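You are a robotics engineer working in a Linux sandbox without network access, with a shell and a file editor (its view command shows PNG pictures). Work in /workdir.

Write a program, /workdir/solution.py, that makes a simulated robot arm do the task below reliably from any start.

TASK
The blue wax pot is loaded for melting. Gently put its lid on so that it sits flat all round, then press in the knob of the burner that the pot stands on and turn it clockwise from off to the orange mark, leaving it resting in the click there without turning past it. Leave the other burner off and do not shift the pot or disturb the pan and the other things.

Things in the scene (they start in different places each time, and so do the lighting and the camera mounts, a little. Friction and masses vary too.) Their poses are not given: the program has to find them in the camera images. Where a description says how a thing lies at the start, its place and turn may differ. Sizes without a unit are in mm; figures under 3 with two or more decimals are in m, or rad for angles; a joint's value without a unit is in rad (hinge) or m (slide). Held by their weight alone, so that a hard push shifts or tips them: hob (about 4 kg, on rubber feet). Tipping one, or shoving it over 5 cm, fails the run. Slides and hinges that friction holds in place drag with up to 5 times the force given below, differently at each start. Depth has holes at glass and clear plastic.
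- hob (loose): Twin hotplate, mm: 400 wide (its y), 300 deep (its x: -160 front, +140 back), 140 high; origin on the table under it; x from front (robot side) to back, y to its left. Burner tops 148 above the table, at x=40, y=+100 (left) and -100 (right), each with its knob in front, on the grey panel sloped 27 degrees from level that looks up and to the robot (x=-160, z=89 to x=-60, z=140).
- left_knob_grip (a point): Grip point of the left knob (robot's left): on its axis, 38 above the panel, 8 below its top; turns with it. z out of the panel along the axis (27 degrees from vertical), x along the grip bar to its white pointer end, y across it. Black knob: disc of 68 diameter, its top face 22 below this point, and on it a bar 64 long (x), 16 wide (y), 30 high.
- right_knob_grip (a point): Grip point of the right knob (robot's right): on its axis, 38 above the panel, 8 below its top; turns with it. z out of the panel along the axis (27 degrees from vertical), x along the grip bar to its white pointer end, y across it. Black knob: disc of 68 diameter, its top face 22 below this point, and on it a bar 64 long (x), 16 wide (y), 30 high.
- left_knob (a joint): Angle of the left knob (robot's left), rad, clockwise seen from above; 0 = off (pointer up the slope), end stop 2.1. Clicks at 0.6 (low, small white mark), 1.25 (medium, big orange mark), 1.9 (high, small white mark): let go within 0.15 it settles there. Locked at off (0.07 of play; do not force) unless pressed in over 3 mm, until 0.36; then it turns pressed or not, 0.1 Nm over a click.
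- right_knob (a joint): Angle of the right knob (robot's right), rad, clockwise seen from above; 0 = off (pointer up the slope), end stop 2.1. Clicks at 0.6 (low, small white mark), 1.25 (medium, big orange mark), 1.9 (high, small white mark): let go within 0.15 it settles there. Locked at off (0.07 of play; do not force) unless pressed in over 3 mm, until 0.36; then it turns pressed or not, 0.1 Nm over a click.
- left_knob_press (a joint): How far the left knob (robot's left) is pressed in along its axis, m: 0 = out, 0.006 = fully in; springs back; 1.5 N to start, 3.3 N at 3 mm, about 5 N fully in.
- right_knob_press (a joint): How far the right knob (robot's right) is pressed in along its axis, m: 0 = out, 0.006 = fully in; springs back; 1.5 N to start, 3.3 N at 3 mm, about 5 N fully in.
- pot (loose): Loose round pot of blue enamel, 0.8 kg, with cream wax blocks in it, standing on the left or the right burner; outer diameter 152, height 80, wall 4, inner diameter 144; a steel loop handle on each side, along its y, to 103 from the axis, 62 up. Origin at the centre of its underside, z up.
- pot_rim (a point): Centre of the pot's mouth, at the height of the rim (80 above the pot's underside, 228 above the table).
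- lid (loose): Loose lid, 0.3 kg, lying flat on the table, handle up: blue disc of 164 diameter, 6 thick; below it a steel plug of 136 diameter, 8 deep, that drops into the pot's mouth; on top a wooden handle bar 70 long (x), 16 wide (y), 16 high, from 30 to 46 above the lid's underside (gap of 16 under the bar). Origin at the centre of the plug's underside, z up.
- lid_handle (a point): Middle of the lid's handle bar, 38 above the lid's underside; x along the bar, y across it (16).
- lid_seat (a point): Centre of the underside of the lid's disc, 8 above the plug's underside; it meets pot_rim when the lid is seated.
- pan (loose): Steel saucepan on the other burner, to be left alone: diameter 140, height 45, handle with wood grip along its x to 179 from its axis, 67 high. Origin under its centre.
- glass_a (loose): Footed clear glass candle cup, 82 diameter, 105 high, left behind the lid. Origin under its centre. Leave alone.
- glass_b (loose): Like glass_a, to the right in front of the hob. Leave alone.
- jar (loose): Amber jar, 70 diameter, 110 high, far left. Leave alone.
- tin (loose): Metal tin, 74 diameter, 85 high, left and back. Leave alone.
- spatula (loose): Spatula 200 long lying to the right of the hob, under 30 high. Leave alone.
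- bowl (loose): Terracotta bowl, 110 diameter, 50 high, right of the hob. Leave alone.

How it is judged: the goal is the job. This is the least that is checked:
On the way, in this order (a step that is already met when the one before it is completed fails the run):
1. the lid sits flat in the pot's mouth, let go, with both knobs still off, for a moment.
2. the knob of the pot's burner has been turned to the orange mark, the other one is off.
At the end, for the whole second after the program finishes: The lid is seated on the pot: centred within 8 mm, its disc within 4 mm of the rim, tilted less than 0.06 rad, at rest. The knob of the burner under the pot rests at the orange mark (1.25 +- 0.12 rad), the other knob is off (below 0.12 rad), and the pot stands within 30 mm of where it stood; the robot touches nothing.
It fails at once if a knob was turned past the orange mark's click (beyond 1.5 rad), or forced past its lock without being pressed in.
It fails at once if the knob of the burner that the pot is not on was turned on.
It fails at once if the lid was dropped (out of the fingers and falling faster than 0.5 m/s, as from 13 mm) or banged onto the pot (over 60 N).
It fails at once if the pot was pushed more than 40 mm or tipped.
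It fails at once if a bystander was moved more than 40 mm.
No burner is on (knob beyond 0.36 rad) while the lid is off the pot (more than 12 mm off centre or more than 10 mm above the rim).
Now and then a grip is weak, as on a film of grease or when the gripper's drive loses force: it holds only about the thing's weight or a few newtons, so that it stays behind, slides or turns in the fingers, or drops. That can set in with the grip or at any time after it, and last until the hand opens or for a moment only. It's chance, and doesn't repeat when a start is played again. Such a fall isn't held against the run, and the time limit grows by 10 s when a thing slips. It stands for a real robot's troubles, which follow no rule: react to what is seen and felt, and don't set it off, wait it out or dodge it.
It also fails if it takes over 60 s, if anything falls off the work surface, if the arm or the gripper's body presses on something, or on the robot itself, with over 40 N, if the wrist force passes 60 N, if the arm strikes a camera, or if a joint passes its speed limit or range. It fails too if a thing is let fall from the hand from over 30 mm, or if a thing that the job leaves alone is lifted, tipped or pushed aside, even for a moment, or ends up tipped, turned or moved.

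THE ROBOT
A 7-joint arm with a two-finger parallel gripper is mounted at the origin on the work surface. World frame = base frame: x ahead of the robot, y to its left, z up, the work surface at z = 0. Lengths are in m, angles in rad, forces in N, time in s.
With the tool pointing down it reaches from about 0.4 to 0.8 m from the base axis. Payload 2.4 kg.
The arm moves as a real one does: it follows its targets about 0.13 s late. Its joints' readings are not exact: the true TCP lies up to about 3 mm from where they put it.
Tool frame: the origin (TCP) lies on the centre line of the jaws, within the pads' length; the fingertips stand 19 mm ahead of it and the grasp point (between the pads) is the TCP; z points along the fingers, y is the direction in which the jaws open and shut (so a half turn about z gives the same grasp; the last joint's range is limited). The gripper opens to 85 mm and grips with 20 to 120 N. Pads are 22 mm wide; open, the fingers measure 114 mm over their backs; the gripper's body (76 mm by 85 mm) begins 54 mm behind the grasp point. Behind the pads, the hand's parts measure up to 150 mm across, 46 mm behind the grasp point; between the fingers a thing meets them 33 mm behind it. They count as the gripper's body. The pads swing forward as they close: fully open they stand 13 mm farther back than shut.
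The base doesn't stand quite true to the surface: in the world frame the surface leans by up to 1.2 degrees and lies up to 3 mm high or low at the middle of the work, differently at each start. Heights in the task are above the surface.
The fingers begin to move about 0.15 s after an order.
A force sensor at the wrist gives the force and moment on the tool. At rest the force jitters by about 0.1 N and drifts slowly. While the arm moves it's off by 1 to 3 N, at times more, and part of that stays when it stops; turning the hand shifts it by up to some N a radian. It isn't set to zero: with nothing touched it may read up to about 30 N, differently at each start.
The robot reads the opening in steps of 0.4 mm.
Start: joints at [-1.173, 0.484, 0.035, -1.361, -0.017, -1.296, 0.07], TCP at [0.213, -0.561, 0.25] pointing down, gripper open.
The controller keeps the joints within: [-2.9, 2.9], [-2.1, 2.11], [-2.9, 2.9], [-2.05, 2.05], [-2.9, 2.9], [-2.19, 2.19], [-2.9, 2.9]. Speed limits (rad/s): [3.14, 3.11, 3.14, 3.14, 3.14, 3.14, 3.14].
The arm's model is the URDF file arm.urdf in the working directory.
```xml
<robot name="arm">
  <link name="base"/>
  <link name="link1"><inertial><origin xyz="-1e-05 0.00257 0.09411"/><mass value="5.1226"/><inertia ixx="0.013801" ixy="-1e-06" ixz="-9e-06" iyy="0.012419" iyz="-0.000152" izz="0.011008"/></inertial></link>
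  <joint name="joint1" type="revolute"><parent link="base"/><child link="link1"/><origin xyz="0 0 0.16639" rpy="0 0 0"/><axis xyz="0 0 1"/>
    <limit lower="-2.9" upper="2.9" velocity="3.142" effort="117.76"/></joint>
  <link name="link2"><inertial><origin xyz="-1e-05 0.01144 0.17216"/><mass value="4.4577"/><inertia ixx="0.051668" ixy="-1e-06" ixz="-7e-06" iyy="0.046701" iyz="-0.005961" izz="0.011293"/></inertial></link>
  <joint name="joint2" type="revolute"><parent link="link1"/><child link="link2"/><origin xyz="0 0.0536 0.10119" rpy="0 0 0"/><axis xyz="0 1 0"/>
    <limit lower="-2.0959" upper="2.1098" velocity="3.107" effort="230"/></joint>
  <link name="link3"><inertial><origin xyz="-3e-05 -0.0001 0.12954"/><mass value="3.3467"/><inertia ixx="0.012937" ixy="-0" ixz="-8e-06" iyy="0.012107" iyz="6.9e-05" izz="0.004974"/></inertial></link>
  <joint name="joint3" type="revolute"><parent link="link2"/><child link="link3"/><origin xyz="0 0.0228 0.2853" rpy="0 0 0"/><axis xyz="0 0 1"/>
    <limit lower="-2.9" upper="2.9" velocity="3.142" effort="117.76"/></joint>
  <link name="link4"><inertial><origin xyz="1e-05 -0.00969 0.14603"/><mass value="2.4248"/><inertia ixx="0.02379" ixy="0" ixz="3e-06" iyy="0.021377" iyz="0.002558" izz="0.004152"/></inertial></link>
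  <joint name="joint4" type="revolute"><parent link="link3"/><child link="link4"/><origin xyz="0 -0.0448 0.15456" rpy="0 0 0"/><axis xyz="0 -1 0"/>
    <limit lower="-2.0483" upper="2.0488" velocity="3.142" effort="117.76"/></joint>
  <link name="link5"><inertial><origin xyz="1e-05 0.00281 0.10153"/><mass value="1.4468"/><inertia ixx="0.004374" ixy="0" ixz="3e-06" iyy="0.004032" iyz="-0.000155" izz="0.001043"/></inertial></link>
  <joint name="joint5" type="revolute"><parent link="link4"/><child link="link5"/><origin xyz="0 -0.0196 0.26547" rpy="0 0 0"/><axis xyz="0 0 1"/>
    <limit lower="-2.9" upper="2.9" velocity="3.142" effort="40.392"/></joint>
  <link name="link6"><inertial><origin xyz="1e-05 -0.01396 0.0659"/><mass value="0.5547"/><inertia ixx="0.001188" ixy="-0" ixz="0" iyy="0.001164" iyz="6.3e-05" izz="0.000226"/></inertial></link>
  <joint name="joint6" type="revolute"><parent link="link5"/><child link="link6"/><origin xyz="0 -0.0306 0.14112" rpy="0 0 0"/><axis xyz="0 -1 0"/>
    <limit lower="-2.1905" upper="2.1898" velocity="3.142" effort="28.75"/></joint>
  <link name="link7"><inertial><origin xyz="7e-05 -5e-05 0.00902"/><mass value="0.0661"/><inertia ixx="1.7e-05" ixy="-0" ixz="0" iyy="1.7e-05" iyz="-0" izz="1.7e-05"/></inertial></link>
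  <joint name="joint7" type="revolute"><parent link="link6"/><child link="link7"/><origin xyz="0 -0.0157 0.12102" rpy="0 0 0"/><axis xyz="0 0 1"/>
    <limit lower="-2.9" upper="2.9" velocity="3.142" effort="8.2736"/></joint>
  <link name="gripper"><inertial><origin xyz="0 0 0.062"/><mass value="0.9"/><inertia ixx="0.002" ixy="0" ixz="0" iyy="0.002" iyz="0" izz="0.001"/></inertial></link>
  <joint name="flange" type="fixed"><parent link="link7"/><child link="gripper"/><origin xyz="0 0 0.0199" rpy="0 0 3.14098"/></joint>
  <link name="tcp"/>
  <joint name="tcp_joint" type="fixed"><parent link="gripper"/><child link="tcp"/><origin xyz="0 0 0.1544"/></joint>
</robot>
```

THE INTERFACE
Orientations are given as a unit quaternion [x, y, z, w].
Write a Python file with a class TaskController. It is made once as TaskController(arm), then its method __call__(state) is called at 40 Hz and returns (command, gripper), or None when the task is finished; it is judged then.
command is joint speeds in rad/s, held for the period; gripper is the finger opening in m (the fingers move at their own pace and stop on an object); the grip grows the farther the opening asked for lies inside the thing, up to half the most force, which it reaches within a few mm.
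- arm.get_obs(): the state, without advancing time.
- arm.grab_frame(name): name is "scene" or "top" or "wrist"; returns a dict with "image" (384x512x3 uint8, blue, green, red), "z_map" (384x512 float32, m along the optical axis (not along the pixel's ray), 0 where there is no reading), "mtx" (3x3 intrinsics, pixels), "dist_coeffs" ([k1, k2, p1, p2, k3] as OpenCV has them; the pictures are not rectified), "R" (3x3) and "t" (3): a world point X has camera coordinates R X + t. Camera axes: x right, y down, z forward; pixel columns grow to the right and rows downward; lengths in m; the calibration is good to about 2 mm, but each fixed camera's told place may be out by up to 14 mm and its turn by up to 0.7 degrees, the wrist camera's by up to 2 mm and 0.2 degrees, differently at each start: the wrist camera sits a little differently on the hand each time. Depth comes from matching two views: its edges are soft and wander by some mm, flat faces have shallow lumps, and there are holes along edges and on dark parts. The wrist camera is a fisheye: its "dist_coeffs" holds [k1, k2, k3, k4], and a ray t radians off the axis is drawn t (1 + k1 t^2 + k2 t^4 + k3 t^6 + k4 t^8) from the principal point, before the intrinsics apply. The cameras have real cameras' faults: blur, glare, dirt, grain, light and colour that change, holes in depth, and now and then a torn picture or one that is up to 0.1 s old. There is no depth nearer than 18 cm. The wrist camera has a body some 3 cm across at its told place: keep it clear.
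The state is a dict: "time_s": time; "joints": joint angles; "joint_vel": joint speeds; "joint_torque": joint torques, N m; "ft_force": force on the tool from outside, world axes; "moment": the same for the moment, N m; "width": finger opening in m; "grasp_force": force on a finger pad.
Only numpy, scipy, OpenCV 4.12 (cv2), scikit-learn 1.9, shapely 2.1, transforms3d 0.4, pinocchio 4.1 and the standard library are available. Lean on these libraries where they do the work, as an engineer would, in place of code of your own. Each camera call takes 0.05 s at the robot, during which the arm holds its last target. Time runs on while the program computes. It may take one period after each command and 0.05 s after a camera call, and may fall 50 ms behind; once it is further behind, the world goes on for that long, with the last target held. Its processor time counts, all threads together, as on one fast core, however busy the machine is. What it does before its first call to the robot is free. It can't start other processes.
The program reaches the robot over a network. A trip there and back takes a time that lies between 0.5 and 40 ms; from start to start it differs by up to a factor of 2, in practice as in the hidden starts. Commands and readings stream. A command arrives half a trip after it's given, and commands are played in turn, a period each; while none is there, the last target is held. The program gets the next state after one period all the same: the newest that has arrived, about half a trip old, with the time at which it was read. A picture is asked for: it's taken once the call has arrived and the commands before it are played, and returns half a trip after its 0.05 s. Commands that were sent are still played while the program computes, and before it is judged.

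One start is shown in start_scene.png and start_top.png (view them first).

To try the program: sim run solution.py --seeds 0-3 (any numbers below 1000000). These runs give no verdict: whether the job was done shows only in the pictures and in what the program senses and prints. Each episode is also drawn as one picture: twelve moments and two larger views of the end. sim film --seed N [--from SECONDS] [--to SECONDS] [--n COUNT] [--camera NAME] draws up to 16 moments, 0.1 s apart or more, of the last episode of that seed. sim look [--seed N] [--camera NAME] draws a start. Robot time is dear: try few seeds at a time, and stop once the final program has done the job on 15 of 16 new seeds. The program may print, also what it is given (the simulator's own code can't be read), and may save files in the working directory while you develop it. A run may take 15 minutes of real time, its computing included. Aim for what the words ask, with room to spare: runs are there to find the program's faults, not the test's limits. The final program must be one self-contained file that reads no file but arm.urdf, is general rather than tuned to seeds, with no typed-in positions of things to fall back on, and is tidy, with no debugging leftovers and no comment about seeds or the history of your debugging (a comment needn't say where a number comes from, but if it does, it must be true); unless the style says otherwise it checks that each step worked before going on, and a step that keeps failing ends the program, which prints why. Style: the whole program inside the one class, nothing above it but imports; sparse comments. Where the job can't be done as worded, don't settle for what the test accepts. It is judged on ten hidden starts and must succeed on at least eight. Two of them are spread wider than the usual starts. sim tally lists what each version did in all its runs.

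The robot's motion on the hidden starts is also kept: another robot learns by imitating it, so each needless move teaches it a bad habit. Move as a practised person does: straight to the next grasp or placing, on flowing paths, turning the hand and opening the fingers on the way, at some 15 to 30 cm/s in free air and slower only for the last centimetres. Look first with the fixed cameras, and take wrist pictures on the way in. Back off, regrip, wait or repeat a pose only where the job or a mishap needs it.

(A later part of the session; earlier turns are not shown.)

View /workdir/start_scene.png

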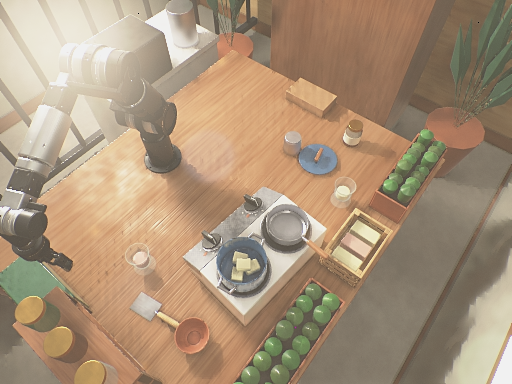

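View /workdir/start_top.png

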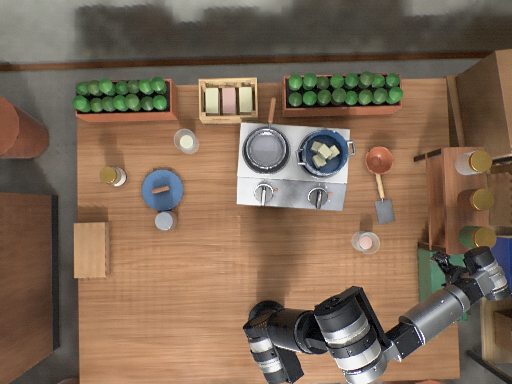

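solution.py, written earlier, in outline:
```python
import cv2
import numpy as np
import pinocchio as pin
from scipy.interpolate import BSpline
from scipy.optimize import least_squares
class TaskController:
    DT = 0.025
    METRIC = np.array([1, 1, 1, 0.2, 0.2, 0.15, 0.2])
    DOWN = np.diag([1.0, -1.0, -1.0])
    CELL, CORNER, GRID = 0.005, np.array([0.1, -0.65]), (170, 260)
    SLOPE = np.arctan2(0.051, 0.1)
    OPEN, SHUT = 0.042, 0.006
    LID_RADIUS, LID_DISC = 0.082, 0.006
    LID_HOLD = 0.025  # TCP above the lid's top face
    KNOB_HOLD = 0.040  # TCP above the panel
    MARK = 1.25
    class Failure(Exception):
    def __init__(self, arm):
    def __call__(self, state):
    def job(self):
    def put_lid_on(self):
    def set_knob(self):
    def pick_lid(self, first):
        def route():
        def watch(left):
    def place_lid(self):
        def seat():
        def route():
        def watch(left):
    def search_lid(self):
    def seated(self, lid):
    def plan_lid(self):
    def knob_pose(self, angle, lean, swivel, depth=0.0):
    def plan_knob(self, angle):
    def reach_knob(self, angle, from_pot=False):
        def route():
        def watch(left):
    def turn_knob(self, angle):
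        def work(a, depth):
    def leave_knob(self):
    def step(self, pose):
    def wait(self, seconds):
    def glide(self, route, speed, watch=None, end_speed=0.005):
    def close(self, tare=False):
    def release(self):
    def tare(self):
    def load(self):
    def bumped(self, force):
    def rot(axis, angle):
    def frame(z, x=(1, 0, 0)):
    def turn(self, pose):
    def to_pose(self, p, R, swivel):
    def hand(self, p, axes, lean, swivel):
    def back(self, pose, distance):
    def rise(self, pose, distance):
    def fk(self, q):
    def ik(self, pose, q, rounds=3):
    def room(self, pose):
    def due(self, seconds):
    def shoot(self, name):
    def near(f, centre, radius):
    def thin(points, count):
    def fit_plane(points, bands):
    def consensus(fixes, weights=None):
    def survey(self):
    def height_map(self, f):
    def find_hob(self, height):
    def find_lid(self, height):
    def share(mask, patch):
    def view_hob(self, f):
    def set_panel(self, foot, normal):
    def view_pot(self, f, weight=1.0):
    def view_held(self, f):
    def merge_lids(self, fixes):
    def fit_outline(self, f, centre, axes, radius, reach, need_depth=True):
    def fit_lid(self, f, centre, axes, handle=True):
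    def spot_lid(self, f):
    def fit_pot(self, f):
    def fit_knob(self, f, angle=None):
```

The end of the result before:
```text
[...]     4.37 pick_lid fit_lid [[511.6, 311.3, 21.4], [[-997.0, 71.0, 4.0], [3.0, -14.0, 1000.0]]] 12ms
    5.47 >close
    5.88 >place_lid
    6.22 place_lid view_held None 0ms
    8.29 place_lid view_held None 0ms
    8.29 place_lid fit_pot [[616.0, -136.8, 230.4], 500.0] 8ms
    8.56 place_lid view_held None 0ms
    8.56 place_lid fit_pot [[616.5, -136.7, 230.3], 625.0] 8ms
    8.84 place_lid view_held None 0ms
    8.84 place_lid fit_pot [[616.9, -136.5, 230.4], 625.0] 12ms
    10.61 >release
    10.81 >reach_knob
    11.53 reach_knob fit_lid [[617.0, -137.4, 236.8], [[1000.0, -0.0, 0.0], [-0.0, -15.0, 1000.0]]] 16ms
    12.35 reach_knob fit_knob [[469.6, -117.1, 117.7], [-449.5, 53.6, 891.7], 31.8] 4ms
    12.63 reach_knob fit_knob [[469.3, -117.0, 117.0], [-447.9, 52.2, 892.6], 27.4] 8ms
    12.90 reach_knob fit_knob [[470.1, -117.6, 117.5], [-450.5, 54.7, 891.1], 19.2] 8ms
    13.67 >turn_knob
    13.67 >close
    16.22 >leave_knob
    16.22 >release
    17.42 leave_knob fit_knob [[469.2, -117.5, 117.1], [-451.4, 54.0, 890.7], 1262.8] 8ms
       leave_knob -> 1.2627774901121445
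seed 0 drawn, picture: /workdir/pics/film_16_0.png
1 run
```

View /workdir/pics/film_16_0.png

```bash
cd /workdir; cat > dev/tr.py <<'E'
import sys,pickle,glob,numpy as np,cv2
sys.path.insert(0,'.')
from solution import TaskController as T
np.set_printoptions(precision=1,suppress=True,linewidth=220)
fn=[f for f in sorted(glob.glob('data/run*')) if sys.argv[1] in f][-1];d=pickle.load(open(fn,'rb'));c=T(None)
a,b,k=float(sys.argv[2]),float(sys.argv[3]),int(sys.argv[4])
L=[l for l in d['L'] if a<=l['time_s']<=b];f0=L[0]['ft_force'];m0=L[0]['moment']
A=d['panel'] if len(sys.argv)>5 else np.eye(3);o=d['foot'] if len(sys.argv)>5 else 0
for l in L[::k]:
    p,R=c.fk(l['joints']);x=A.T@R[:,1]
    print(f"{l['time_s']:.2f} {l['tag'][:6]:6}",(l['pose'][:3]-o)@A*1e3,(p-o)@A*1e3,'F',(l['ft_force']-f0)@A,'M',np.round((l['moment']-m0)@A*100),f"w {l['width']*1e3:.1f} g {l['grasp_force']:.1f} a {np.arctan2(-x[0],-x[1]):.2f} q4 {l['joints'][3]:.2f}")
E
python dev/tr.py run 5.3 6.4 2; echo; python dev/tr.py run 9.8 11.0 1; echo;python dev/tr.py run 13.5 16.7 2 k
cat > dev/v4.py <<'E'
import sys,pickle,glob,numpy as np,cv2
ims=[]
for fn in sorted(glob.glob('data/run*'))[-int(sys.argv[1]):]:
    ims+=[f['image'] for f in pickle.load(open(fn,'rb'))['F'] if f['tag'] in sys.argv[2:]]
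ims+=[ims[0]*0]*(-len(ims)%4)
cv2.imwrite('pics/a.png',np.vstack([np.hstack(ims[i:i+4]) for i in range(0,len(ims),4)]))
E
python dev/v4.py 1 place_lid reach_knob leave_knob
```

View /workdir/pics/a.png

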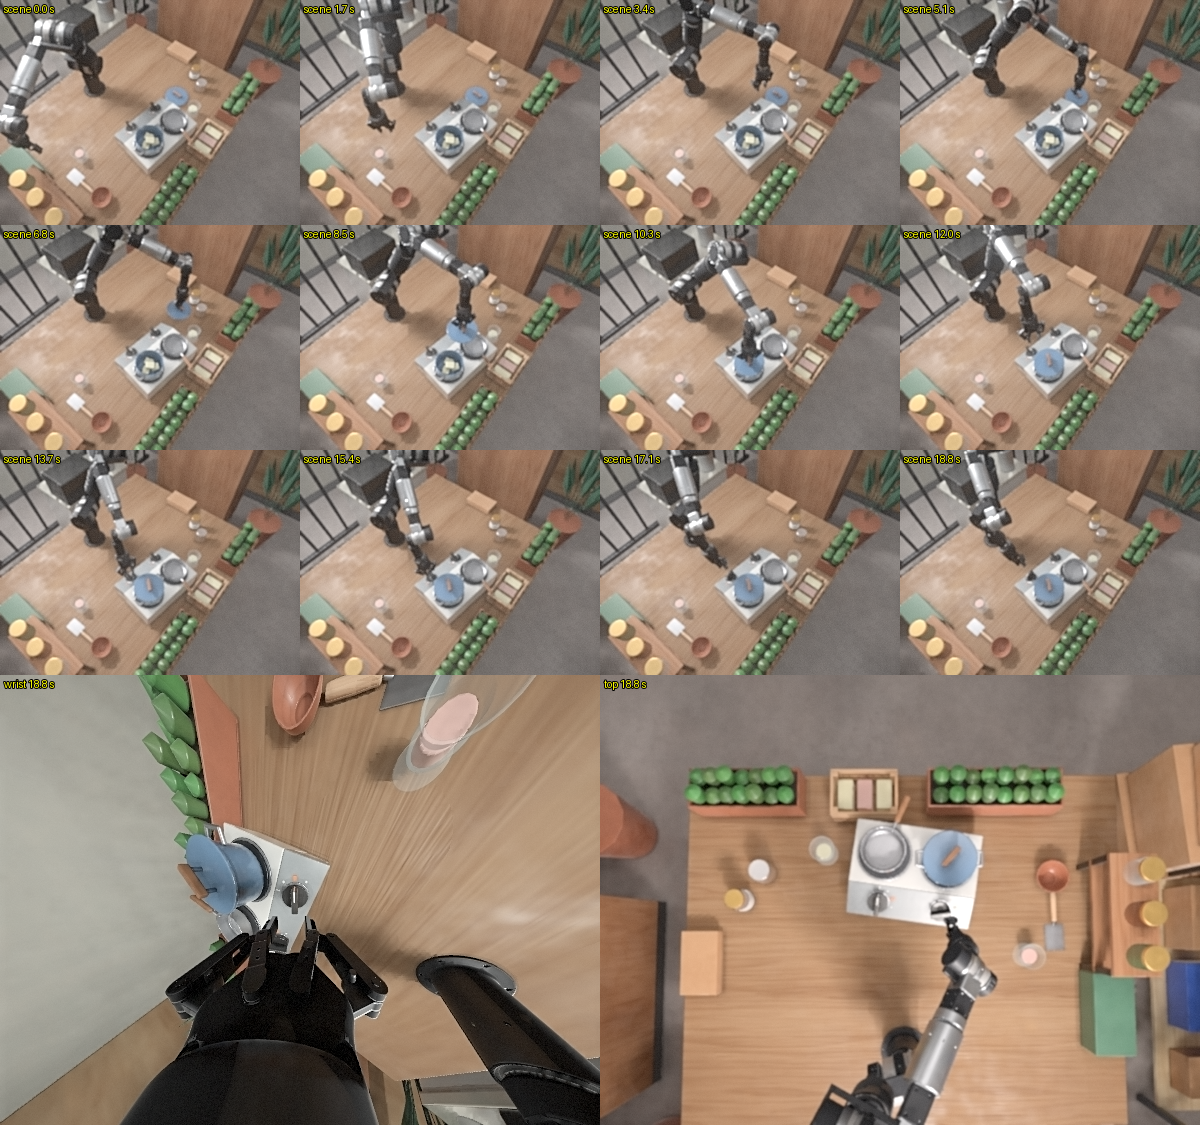

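```text
5.30 pick_l [511.6 310.9  50.5] [512.1 310.8  60.9] F [0. 0. 0.] M [0. 0. 0.] w 42.0 g 0.0 a 0.07 q4 -1.56
5.35 pick_l [511.6 310.9  48.5] [512.1 310.9  57.5] F [-0.5  0.3  1. ] M [-0.  2. -1.] w 42.0 g 0.0 a 0.07 q4 -1.56
5.40 pick_l [511.6 311.   47. ] [512.1 311.   54.6] F [-0.9  0.5 -0.2] M [-1.  2. -0.] w 42.0 g 0.0 a 0.07 q4 -1.56
5.45 pick_l [511.6 311.   46.6] [512.  311.1  52.2] F [-0.7 -0.   0.7] M [-1.  2. -1.] w 42.0 g 0.0 a 0.07 q4 -1.56
5.50 close  [511.6 311.   46.6] [512.  311.1  50.1] F [-0.9 -0.2  0.3] M [ 1.  2. -0.] w 42.0 g 0.0 a 0.07 q4 -1.56
5.55 close  [511.6 311.   46.6] [511.9 311.1  48.6] F [-0.5  0.3  0.8] M [-1.  4. -0.] w 42.0 g 0.0 a 0.07 q4 -1.56
5.60 close  [511.6 311.   46.6] [511.8 311.1  47.8] F [-0.8  0.1  0.4] M [-1.  2. -0.] w 42.0 g 0.0 a 0.07 q4 -1.56
5.65 close  [511.6 311.   46.6] [511.9 311.1  47.5] F [-0.8  0.2  0.5] M [-0.  3.  0.] w 40.4 g 0.0 a 0.07 q4 -1.56
5.70 close  [511.6 311.   46.6] [511.9 311.2  47.5] F [-0.7  0.2  0.5] M [ 0.  2. -0.] w 33.5 g 0.0 a 0.07 q4 -1.56
5.75 close  [511.6 311.   46.6] [512.  311.2  47.5] F [-0.5  0.   0.4] M [-0.  4. -0.] w 26.2 g 0.0 a 0.07 q4 -1.56
5.80 close  [511.6 311.   46.6] [512.  311.2  47.5] F [-0.6  0.2  0.4] M [-1.  3. -0.] w 18.9 g 0.0 a 0.07 q4 -1.56
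5.85 close  [511.6 311.   46.6] [512.1 311.3  47.6] F [-2.2  0.9 18.8] M [15. 38. -1.] w 15.0 g 63.5 a 0.07 q4 -1.56
5.90 place_ [511.6 310.9  47.9] [512.1 311.3  47.7] F [-0.8  0.7  8.7] M [ 3. 11. -2.] w 15.0 g 61.7 a 0.07 q4 -1.56
5.95 place_ [511.6 310.9  50.9] [512.1 311.3  47.7] F [-0.7  0.9  8.6] M [ 6. 10. -1.] w 15.0 g 61.7 a 0.07 q4 -1.56
6.00 place_ [511.6 310.9  55.7] [512.1 311.3  47.7] F [0.5 1.3 4.4] M [10. -5. -2.] w 15.0 g 61.2 a 0.07 q4 -1.56
6.05 place_ [511.6 310.8  62.2] [511.7 311.   48. ] F [-0.1  0.4 -2.8] M [ 3. -2. -0.] w 15.0 g 60.1 a 0.07 q4 -1.56
6.10 place_ [511.6 310.8  70.3] [510.4 310.3  49.6] F [-0.5  0.6 -3.3] M [0. 5. 0.] w 15.0 g 60.1 a 0.08 q4 -1.56
6.15 place_ [511.6 310.8  80.2] [509.5 309.7  53.3] F [-1.1  0.2 -3.3] M [-2.  6. -1.] w 15.0 g 60.1 a 0.08 q4 -1.56
6.20 place_ [511.6 310.8  91.7] [509.6 309.6  59.6] F [-0.9 -0.1 -3.2] M [-1.  4. -1.] w 15.0 g 60.1 a 0.08 q4 -1.56
6.32 place_ [511.6 310.8 103.8] [511.3 310.3  81.4] F [-1.9 -0.7 -0.3] M [ 0.  8. -0.] w 15.0 g 60.1 a 0.10 q4 -1.54
6.37 place_ [511.6 310.8 116. ] [512.5 310.7  89. ] F [-0.  -0.  -1.9] M [ 3. -6.  0.] w 15.0 g 60.1 a 0.11 q4 -1.53

9.81 place_ [ 616.6 -137.4  273.3] [ 616.7 -136.8  279.7] F [0. 0. 0.] M [0. 0. 0.] w 15.0 g 60.1 a 0.74 q4 -1.06
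9.83 place_ [ 616.6 -137.4  272.6] [ 616.7 -136.8  278.5] F [0.1 0.4 0.2] M [ 2.  1. -1.] w 15.0 g 60.1 a 0.74 q4 -1.06
9.86 place_ [ 616.6 -137.4  271.9] [ 616.7 -136.9  277.4] F [-0.4  0.1 -0. ] M [ 0.  1. -1.] w 15.0 g 60.1 a 0.74 q4 -1.06
9.88 place_ [ 616.6 -137.4  271.3] [ 616.7 -136.9  276.4] F [-0.2 -0.1 -0.2] M [ 0.  0. -1.] w 15.0 g 60.1 a 0.74 q4 -1.06
9.91 place_ [ 616.6 -137.4  270.7] [ 616.7 -136.9  275.5] F [-0.2  0.4 -0.2] M [-0.  2. -2.] w 15.0 g 60.1 a 0.74 q4 -1.06
9.93 place_ [ 616.6 -137.4  270.1] [ 616.6 -136.9  274.8] F [-0.5  0.3 -0.1] M [ 0.  2. -2.] w 15.0 g 60.1 a 0.74 q4 -1.07
9.96 place_ [ 616.6 -137.4  269.6] [ 616.7 -137.   274.1] F [-0.4 -0.  -0.1] M [-0.  1. -2.] w 15.0 g 60.1 a 0.74 q4 -1.07
9.98 place_ [ 616.6 -137.4  269.1] [ 616.7 -137.   273.5] F [-0.5  0.3 -0.1] M [-1.  2. -0.] w 15.0 g 60.1 a 0.74 q4 -1.07
10.01 place_ [ 616.6 -137.4  268.6] [ 616.7 -137.   272.9] F [-0.4  0.3 -0.4] M [-2.  3. -2.] w 15.0 g 60.1 a 0.74 q4 -1.07
10.03 place_ [ 616.6 -137.4  268.1] [ 616.8 -137.1  272.4] F [-0.   0.8 -0.4] M [-1.  2. -1.] w 15.0 g 60.1 a 0.74 q4 -1.07
10.06 place_ [ 616.6 -137.4  267.7] [ 616.8 -137.1  271.8] F [0.2 0.8 0.2] M [ 0.  1. -1.] w 15.0 g 60.1 a 0.74 q4 -1.07
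10.08 place_ [ 616.6 -137.3  267.3] [ 616.8 -137.1  271.2] F [0.2 0.7 0. ] M [ 2.  1. -1.] w 15.0 g 60.1 a 0.74 q4 -1.07
10.11 place_ [ 616.6 -137.3  266.9] [ 616.7 -137.2  270.7] F [0.1 0.3 0.2] M [ 2.  1. -1.] w 15.0 g 60.1 a 0.74 q4 -1.07
10.13 place_ [ 616.6 -137.3  266.5] [ 616.7 -137.3  270.1] F [ 0.4  0.5 -0.4] M [ 1. -0. -1.] w 15.0 g 60.1 a 0.74 q4 -1.07
10.16 place_ [ 616.6 -137.3  266.1] [ 616.7 -137.3  269.6] F [ 0.   0.7 -0.1] M [ 0.  0. -2.] w 15.0 g 60.1 a 0.74 q4 -1.07
10.18 place_ [ 616.6 -137.3  265.8] [ 616.6 -137.4  269.1] F [ 0.1  0.5 -0. ] M [-1. -0. -2.] w 15.0 g 60.1 a 0.74 q4 -1.08
10.21 place_ [ 616.6 -137.3  265.4] [ 616.6 -137.4  268.7] F [-0.3  0.3 -0.2] M [-1.  3. -1.] w 15.0 g 60.1 a 0.74 q4 -1.08
10.23 place_ [ 616.6 -137.3  265.1] [ 616.6 -137.4  268.2] F [-0.3  0.3  0. ] M [-1.  1. -1.] w 15.0 g 60.1 a 0.74 q4 -1.08
10.26 place_ [ 616.6 -137.3  264.8] [ 616.6 -137.4  267.8] F [-0.4  0.2 -0.2] M [-0.  2. -0.] w 15.0 g 60.1 a 0.74 q4 -1.08
10.28 place_ [ 616.6 -137.3  264.5] [ 616.6 -137.4  267.4] F [ 0. -0. -0.] M [-2. -1. -2.] w 15.0 g 60.1 a 0.74 q4 -1.08
10.31 place_ [ 616.6 -137.3  264.2] [ 616.6 -137.4  267. ] F [ 0.1 -0.2  0. ] M [ 0.  1. -2.] w 15.0 g 60.1 a 0.74 q4 -1.08
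10.33 place_ [ 616.6 -137.3  263.9] [ 616.6 -137.4  266.7] F [ 0.2  0.1 -0.1] M [-1.  0. -0.] w 15.0 g 60.1 a 0.74 q4 -1.08
10.36 place_ [ 616.6 -137.3  263.6] [ 616.6 -137.4  266.3] F [ 0.  -0.2  0.2] M [ 1.  2. -2.] w 15.0 g 60.1 a 0.74 q4 -1.08
10.38 place_ [ 616.6 -137.3  263.3] [ 616.6 -137.4  266. ] F [-0.1  0.2  0.1] M [ 0.  2. -3.] w 15.0 g 60.1 a 0.74 q4 -1.08
10.41 place_ [ 616.6 -137.3  263. ] [ 616.6 -137.4  265.7] F [-0.3  0.4  0.2] M [1. 1. 1.] w 15.0 g 60.1 a 0.74 q4 -1.08
10.43 place_ [ 616.6 -137.3  262.7] [ 616.6 -137.4  265.4] F [0.2 0.2 0.1] M [ 0.  2. -1.] w 15.0 g 60.1 a 0.74 q4 -1.08
10.46 place_ [ 616.6 -137.3  262.4] [ 616.6 -137.4  265.1] F [ 0.1  0.4 -0.1] M [ 2. -0. -0.] w 15.0 g 60.1 a 0.74 q4 -1.08
10.48 place_ [ 616.6 -137.3  262.1] [ 616.6 -137.4  264.8] F [0.3 0.4 0.1] M [ 1. -0. -0.] w 15.0 g 60.1 a 0.74 q4 -1.08
10.51 place_ [ 616.6 -137.3  261.8] [ 616.6 -137.4  264.5] F [0.  0.3 0.2] M [ 1.  2. -1.] w 15.0 g 60.1 a 0.74 q4 -1.08
10.53 place_ [ 616.6 -137.3  261.5] [ 616.6 -137.4  264.1] F [0.1 0.2 0.1] M [ 0.  2. -2.] w 15.0 g 60.1 a 0.74 q4 -1.08
10.56 place_ [ 616.6 -137.3  261.2] [ 616.6 -137.4  263.8] F [-0.   0.3  0.2] M [ 0.  1. -2.] w 15.0 g 60.1 a 0.74 q4 -1.08
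10.58 place_ [ 616.6 -137.3  260.9] [ 616.6 -137.4  263.5] F [0.  0.3 0.6] M [ 1.  2. -1.] w 15.0 g 60.2 a 0.74 q4 -1.08
10.61 releas [ 616.6 -137.3  260.9] [ 616.6 -137.4  263.3] F [-0.4  0.6  6.6] M [ 8. 17. -3.] w 15.0 g 61.0 a 0.74 q4 -1.08
10.63 releas [ 616.6 -137.3  260.9] [ 616.6 -137.4  263.3] F [-0.5  1.1  8. ] M [15. 20. -3.] w 15.0 g 61.0 a 0.74 q4 -1.08
10.66 releas [ 616.6 -137.3  260.9] [ 616.6 -137.4  263.3] F [-0.6  1.3  7.7] M [22. 25. -4.] w 15.0 g 61.1 a 0.74 q4 -1.09
10.68 releas [ 616.6 -137.3  260.9] [ 616.6 -137.4  263.3] F [-1.   1.7  9.1] M [25. 32. -4.] w 15.0 g 61.2 a 0.74 q4 -1.09
10.71 releas [ 616.6 -137.3  260.9] [ 616.7 -137.4  263.3] F [-1.5  1.6 10.8] M [24. 39. -5.] w 15.0 g 61.5 a 0.74 q4 -1.09
10.73 releas [ 616.6 -137.3  260.9] [ 616.7 -137.4  263.3] F [-1.6  1.8 11.6] M [26. 40. -3.] w 15.0 g 61.6 a 0.74 q4 -1.09
10.76 releas [ 616.6 -137.3  260.9] [ 616.7 -137.4  263.3] F [-1.7  1.8 11.9] M [29. 43. -3.] w 15.0 g 61.7 a 0.74 q4 -1.09
10.78 releas [ 616.6 -137.3  260.9] [ 616.7 -137.4  263.1] F [-1.5  0.7  3.7] M [ 9.  9. -1.] w 16.2 g 0.5 a 0.74 q4 -1.09
10.81 reach_ [ 616.6 -137.3  261.4] [ 616.9 -137.5  262.8] F [-0.1 -0.2  3. ] M [ 1.  0. -0.] w 19.6 g 0.0 a 0.74 q4 -1.09
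10.83 reach_ [ 616.6 -137.3  262.3] [ 616.9 -137.6  262.6] F [-0.  -0.1  3.2] M [ 0. -0. -1.] w 23.1 g 0.0 a 0.74 q4 -1.09
10.86 reach_ [ 616.6 -137.3  263.6] [ 616.8 -137.6  262.3] F [-0.1  0.1  2.9] M [ 2. -1. -0.] w 26.9 g 0.0 a 0.74 q4 -1.09
10.88 reach_ [ 616.6 -137.3  265.3] [ 616.7 -137.6  262.1] F [-0.2  0.2  3.4] M [ 0.  1. -1.] w 30.8 g 0.0 a 0.74 q4 -1.09
10.91 reach_ [ 616.6 -137.4  267.5] [ 616.7 -137.6  262. ] F [0.2 0.2 2.9] M [-0.  2. -2.] w 34.3 g 0.0 a 0.74 q4 -1.09
10.93 reach_ [ 616.6 -137.4  270.1] [ 616.7 -137.6  262.1] F [0.1 0.2 3.1] M [ 0.  1. -1.] w 38.1 g 0.0 a 0.74 q4 -1.09
10.96 reach_ [ 616.6 -137.4  273.2] [ 616.5 -137.6  262.1] F [0.4 0.1 2.6] M [-1. -0. -1.] w 41.2 g 0.0 a 0.74 q4 -1.09
10.98 reach_ [ 616.5 -137.5  276.7] [ 616.2 -137.3  262.3] F [ 0.1 -0.2  2.2] M [-1.  1.  0.] w 42.0 g 0.0 a 0.74 q4 -1.09

13.52 reach_ [ 0.8  0.  44.8] [ 4.5  0.9 54.6] F [0. 0. 0.] M [0. 0. 0.] w 42.0 g 0.0 a -0.00 q4 -1.92
13.57 reach_ [ 0.4  0.  42.9] [ 3.7  0.8 51.4] F [ 0.1 -0.7 -0.3] M [-1.  0.  1.] w 42.0 g 0.0 a -0.00 q4 -1.92
13.62 reach_ [ 0.1  0.  41.6] [ 2.9  0.8 48.5] F [-0.1 -0.5 -0.8] M [-2.  0.  1.] w 42.0 g 0.0 a -0.00 q4 -1.92
13.67 close  [-0.   0.  41.3] [ 2.1  0.6 46.2] F [ 0.5 -0.7 -0.4] M [0. 1. 0.] w 42.0 g 0.0 a -0.00 q4 -1.92
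13.72 close  [-0.   0.  41.3] [ 1.4  0.4 44.2] F [ 0.1 -0.5 -0.6] M [-2.  1.  1.] w 42.0 g 0.0 a -0.00 q4 -1.92
13.77 close  [-0.   0.  41.3] [ 0.9  0.2 42.9] F [ 0.5 -0.8 -0.2] M [-0. -0. -1.] w 42.0 g 0.0 a -0.00 q4 -1.92
13.82 close  [-0.   0.  41.3] [ 0.6  0.1 42.2] F [ 0.4 -0.9 -0.4] M [-0.  1.  1.] w 42.0 g 0.0 a -0.00 q4 -1.92
13.87 close  [-0.   0.  41.3] [ 0.6  0.1 42. ] F [ 0.4 -0.7 -0.1] M [ 0.  1. -0.] w 37.3 g 0.0 a -0.00 q4 -1.92
13.92 close  [-0.   0.  41.3] [ 0.6  0.1 41.9] F [ 0.3 -0.7 -0.1] M [-2. -0.  0.] w 30.0 g 0.0 a -0.00 q4 -1.92
13.97 close  [-0.   0.  41.3] [ 0.7  0.1 41.9] F [ 0.3 -0.7  0. ] M [-2.  1.  0.] w 22.3 g 0.0 a -0.00 q4 -1.92
14.02 close  [-0.   0.  41.3] [ 0.7  0.1 41.9] F [ 0.9 -2.4  0.4] M [-35. -11.   4.] w 15.4 g 33.8 a -0.00 q4 -1.92
14.07 close  [-0.   0.  41.3] [ 0.7  0.  41.9] F [ 0.3 -0.2  0.6] M [ 5.  3. -3.] w 14.6 g 62.6 a 0.00 q4 -1.92
14.12 turn_k [ 0.   0.  40.4] [ 0.7  0.  41.9] F [ 0.4 -0.5  0.6] M [ 2.  4. -3.] w 14.6 g 62.6 a 0.00 q4 -1.92
14.17 turn_k [-0.  -0.  39.5] [ 0.7  0.  41.9] F [ 0.4 -0.8  0.9] M [-10.   4.  -0.] w 14.6 g 62.6 a 0.00 q4 -1.92
14.22 turn_k [-0.  -0.  38.6] [ 0.7  0.  41.6] F [ 0.9 -1.   0.9] M [-10.  -4.   0.] w 14.6 g 62.6 a 0.00 q4 -1.92
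14.27 turn_k [ 0.  -0.  37.7] [ 0.6  0.  40.9] F [ 1.8 -1.   1.4] M [ -2. -26.   0.] w 14.6 g 62.6 a 0.00 q4 -1.92
14.32 turn_k [ 0.   0.  37.1] [ 0.5 -0.  40. ] F [3.6 0.1 2. ] M [ 11. -57.  -2.] w 14.6 g 62.9 a 0.00 q4 -1.92
14.37 turn_k [ 0.   0.  36.7] [ 0.5 -0.  39. ] F [4.7 0.4 2.3] M [ 18. -77.  -4.] w 14.6 g 63.0 a 0.00 q4 -1.92
14.42 turn_k [ 0.1  0.  36.3] [ 0.5 -0.  38.2] F [5.2 0.4 2.6] M [ 18. -78.  -4.] w 14.6 g 63.0 a 0.00 q4 -1.92
14.47 turn_k [ 0.1  0.  35.9] [ 0.5 -0.  37.5] F [5.2 0.3 3.2] M [ 21. -77.  -5.] w 14.6 g 63.1 a 0.00 q4 -1.92
14.52 turn_k [ 0.1  0.  35.5] [ 0.5 -0.  37. ] F [5.  0.5 3.5] M [ 21. -76.  -6.] w 14.6 g 63.1 a 0.00 q4 -1.92
14.57 turn_k [ 0.2  0.  35.1] [ 0.5 -0.  36.6] F [4.9 0.1 3.8] M [ 18. -72.  -4.] w 14.6 g 63.1 a 0.00 q4 -1.92
14.62 turn_k [ 0.2  0.  34.7] [ 0.5 -0.  36.2] F [4.7 0.  3.9] M [ 18. -71.  -3.] w 14.6 g 63.1 a 0.00 q4 -1.92
14.67 turn_k [ 0.2  0.  34.5] [ 0.5 -0.  35.9] F [ 4.7  0.4 10.7] M [ 24. -44.  -7.] w 14.6 g 64.1 a 0.00 q4 -1.92
14.72 turn_k [ 0.2  0.1 34.6] [ 0.6 -0.1 35.7] F [ 3.6  1.8 17.8] M [ 51.   6. -13.] w 14.6 g 65.1 a 0.00 q4 -1.92
14.77 turn_k [ 0.2  0.1 34.8] [ 0.6 -0.1 35.6] F [ 3.8  2.5 20.8] M [ 59.  15. -12.] w 14.6 g 65.5 a 0.00 q4 -1.91
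14.82 turn_k [ 0.3  0.1 34.9] [ 0.6 -0.1 35.6] F [ 3.4  2.2 20.8] M [55. 19. -9.] w 14.6 g 65.5 a 0.00 q4 -1.91
14.87 turn_k [ 0.3  0.1 35.1] [ 0.6 -0.1 35.7] F [ 3.2  1.7 19.7] M [48. 15. -7.] w 14.6 g 65.4 a 0.01 q4 -1.91
14.92 turn_k [ 0.3  0.1 35.2] [ 0.6 -0.1 35.7] F [ 3.5  1.  18.4] M [40. 11. -7.] w 14.6 g 65.3 a 0.02 q4 -1.91
14.97 turn_k [ 0.3  0.1 35.4] [ 0.6 -0.1 35.7] F [ 3.4  1.2 17.4] M [36.  5. -5.] w 14.6 g 65.1 a 0.04 q4 -1.91
15.02 turn_k [ 0.3  0.1 35.5] [ 0.6 -0.1 35.8] F [ 3.   0.5 14.4] M [33. -4. -3.] w 14.6 g 64.8 a 0.06 q4 -1.91
15.07 turn_k [ 0.3  0.1 35.7] [ 0.6 -0.1 35.9] F [ 3.5  1.2 12.9] M [ 34. -11.  -3.] w 14.6 g 64.5 a 0.09 q4 -1.91
15.12 turn_k [ 0.3  0.1 35.7] [ 0.6 -0.1 35.9] F [ 3.6  1.3 10.3] M [ 34. -22.  -3.] w 14.6 g 64.1 a 0.12 q4 -1.91
15.17 turn_k [ 0.3  0.1 35.7] [ 0.6 -0.1 36. ] F [3.1 1.6 8.5] M [ 34. -31.  -3.] w 14.6 g 63.8 a 0.16 q4 -1.91
15.22 turn_k [ 0.3  0.1 35.7] [ 0.6 -0.1 36. ] F [3.8 1.2 6.3] M [ 34. -37.  -2.] w 14.6 g 63.5 a 0.21 q4 -1.91
15.27 turn_k [ 0.3  0.1 35.7] [ 0.6 -0.2 36. ] F [3.6 1.3 6. ] M [ 25. -40.   9.] w 14.6 g 63.3 a 0.26 q4 -1.91
15.32 turn_k [ 0.4  0.1 35.7] [ 0.6 -0.2 36. ] F [3.1 1.3 5.9] M [ 31. -46.  10.] w 14.6 g 63.3 a 0.31 q4 -1.91
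15.37 turn_k [ 0.4  0.1 36.5] [ 0.6 -0.2 36. ] F [4.2 0.9 7.6] M [ 36. -45.   5.] w 14.6 g 63.6 a 0.36 q4 -1.91
15.42 turn_k [ 0.4  0.2 37.2] [ 0.6 -0.2 35.9] F [ 4.   0.8 10.9] M [ 43. -34.   2.] w 14.6 g 63.9 a 0.42 q4 -1.91
15.47 turn_k [ 0.4  0.2 38. ] [ 0.7 -0.2 36. ] F [1.3 0.9 5.6] M [30. -1.  3.] w 14.6 g 63.3 a 0.48 q4 -1.91
15.52 turn_k [ 0.4  0.2 38.7] [ 0.7 -0.3 36.4] F [0.8 0.9 3.8] M [38. -7.  0.] w 14.6 g 63.0 a 0.54 q4 -1.91
15.57 turn_k [ 0.4  0.2 39.5] [ 0.7 -0.3 36.9] F [2.4 1.  3.1] M [37. -8.  4.] w 14.6 g 62.9 a 0.60 q4 -1.91
15.62 turn_k [ 0.4  0.2 40.2] [ 0.7 -0.3 37.5] F [3.4 2.  1.4] M [ 37. -22.  14.] w 14.6 g 62.6 a 0.66 q4 -1.91
15.67 turn_k [ 0.4  0.2 41. ] [ 0.7 -0.3 38.2] F [2.3 1.7 0.5] M [ 31. -17.  11.] w 14.6 g 62.6 a 0.72 q4 -1.92
15.72 turn_k [ 0.4  0.2 41.3] [ 0.6 -0.3 39. ] F [2.3 1.6 1.4] M [ 33. -19.   7.] w 14.6 g 62.6 a 0.78 q4 -1.92
15.77 turn_k [ 0.4  0.2 41.3] [ 0.6 -0.4 39.7] F [2.  1.3 0.6] M [ 31. -17.   5.] w 14.6 g 62.6 a 0.84 q4 -1.92
15.82 turn_k [ 0.4  0.2 41.3] [ 0.6 -0.4 40.4] F [1.8 1.1 0.8] M [ 26. -14.   4.] w 14.6 g 62.5 a 0.89 q4 -1.93
15.87 turn_k [ 0.4  0.2 41.3] [ 0.6 -0.3 40.8] F [ 2.6  1.  -0.7] M [ -8. -29.  20.] w 14.6 g 62.5 a 0.95 q4 -1.93
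15.92 turn_k [ 0.4  0.2 41.3] [ 0.6 -0.4 41. ] F [ 2.4  0.6 -0.7] M [ -5. -23.  17.] w 14.6 g 62.4 a 1.00 q4 -1.94
15.97 turn_k [ 0.4  0.2 41.3] [ 0.5 -0.4 41.1] F [2.2 0.5 0.1] M [ -2. -27.  14.] w 14.6 g 62.5 a 1.05 q4 -1.94
16.02 turn_k [ 0.4  0.2 41.3] [ 0.5 -0.4 41.1] F [ 2.3 -0.3  0.8] M [  0. -29.  12.] w 14.6 g 62.6 a 1.09 q4 -1.95
16.07 turn_k [ 0.4  0.2 41.3] [ 0.5 -0.4 41.1] F [ 3.1 -0.1  0.7] M [  3. -29.  10.] w 14.6 g 62.6 a 1.13 q4 -1.95
16.12 turn_k [ 0.4  0.2 41.3] [ 0.5 -0.4 41.1] F [3.1 0.1 1. ] M [  5. -28.   7.] w 14.6 g 62.6 a 1.16 q4 -1.95
16.17 turn_k [ 0.4  0.2 41.3] [ 0.5 -0.4 41.2] F [ 2.7 -0.2  1. ] M [  5. -28.   4.] w 14.6 g 62.6 a 1.19 q4 -1.96
16.22 releas [ 0.4  0.2 41.3] [ 0.5 -0.4 41.2] F [ 2.9 -0.1  1. ] M [  9. -27.   2.] w 14.6 g 62.6 a 1.22 q4 -1.96
16.27 releas [ 0.4  0.2 41.3] [ 0.5 -0.5 41.2] F [ 3.  -0.3  0.3] M [  4. -23.   3.] w 14.6 g 62.5 a 1.23 q4 -1.96
16.32 releas [ 0.4  0.2 41.3] [ 0.5 -0.5 41.3] F [2.9 0.2 0.6] M [  4. -23.   4.] w 14.6 g 62.6 a 1.24 q4 -1.96
16.37 releas [ 0.4  0.2 41.3] [ 0.5 -0.5 41.4] F [ 2.4 -0.3  0.6] M [ -3. -14.  11.] w 14.6 g 62.6 a 1.25 q4 -1.96
16.42 leave_ [ 0.4  0.1 41.7] [ 0.3 -0.4 41.5] F [ 1.1 -1.2 -0.3] M [-13.  17.  13.] w 19.6 g 0.0 a 1.25 q4 -1.96
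16.47 leave_ [ 0.6 -0.4 43.9] [ 0.1 -0.4 41.5] F [ 1.  -0.6 -0.1] M [-11.  18.  12.] w 26.9 g 0.0 a 1.25 q4 -1.96
16.52 leave_ [ 0.9 -1.2 47.7] [ 0.1 -0.3 41.6] F [ 1.1 -0.2 -0.3] M [-11.  18.  13.] w 34.3 g 0.0 a 1.25 q4 -1.97
16.57 leave_ [ 1.2 -2.4 53.3] [ 0.3 -0.5 42.3] F [ 1.3  0.2 -0.8] M [-8. 16. 11.] w 41.2 g 0.0 a 1.25 q4 -1.97
16.62 leave_ [ 1.8 -3.9 60.5] [ 0.4 -1.4 44.2] F [ 0.9 -0.5 -1.2] M [-9. 17. 11.] w 42.0 g 0.0 a 1.25 q4 -1.97
16.67 leave_ [ 2.4 -5.8 69.5] [ 0.5 -2.7 47.7] F [ 1.2 -0.  -0.6] M [-11.  16.  11.] w 42.0 g 0.0 a 1.25 q4 -1.97
```

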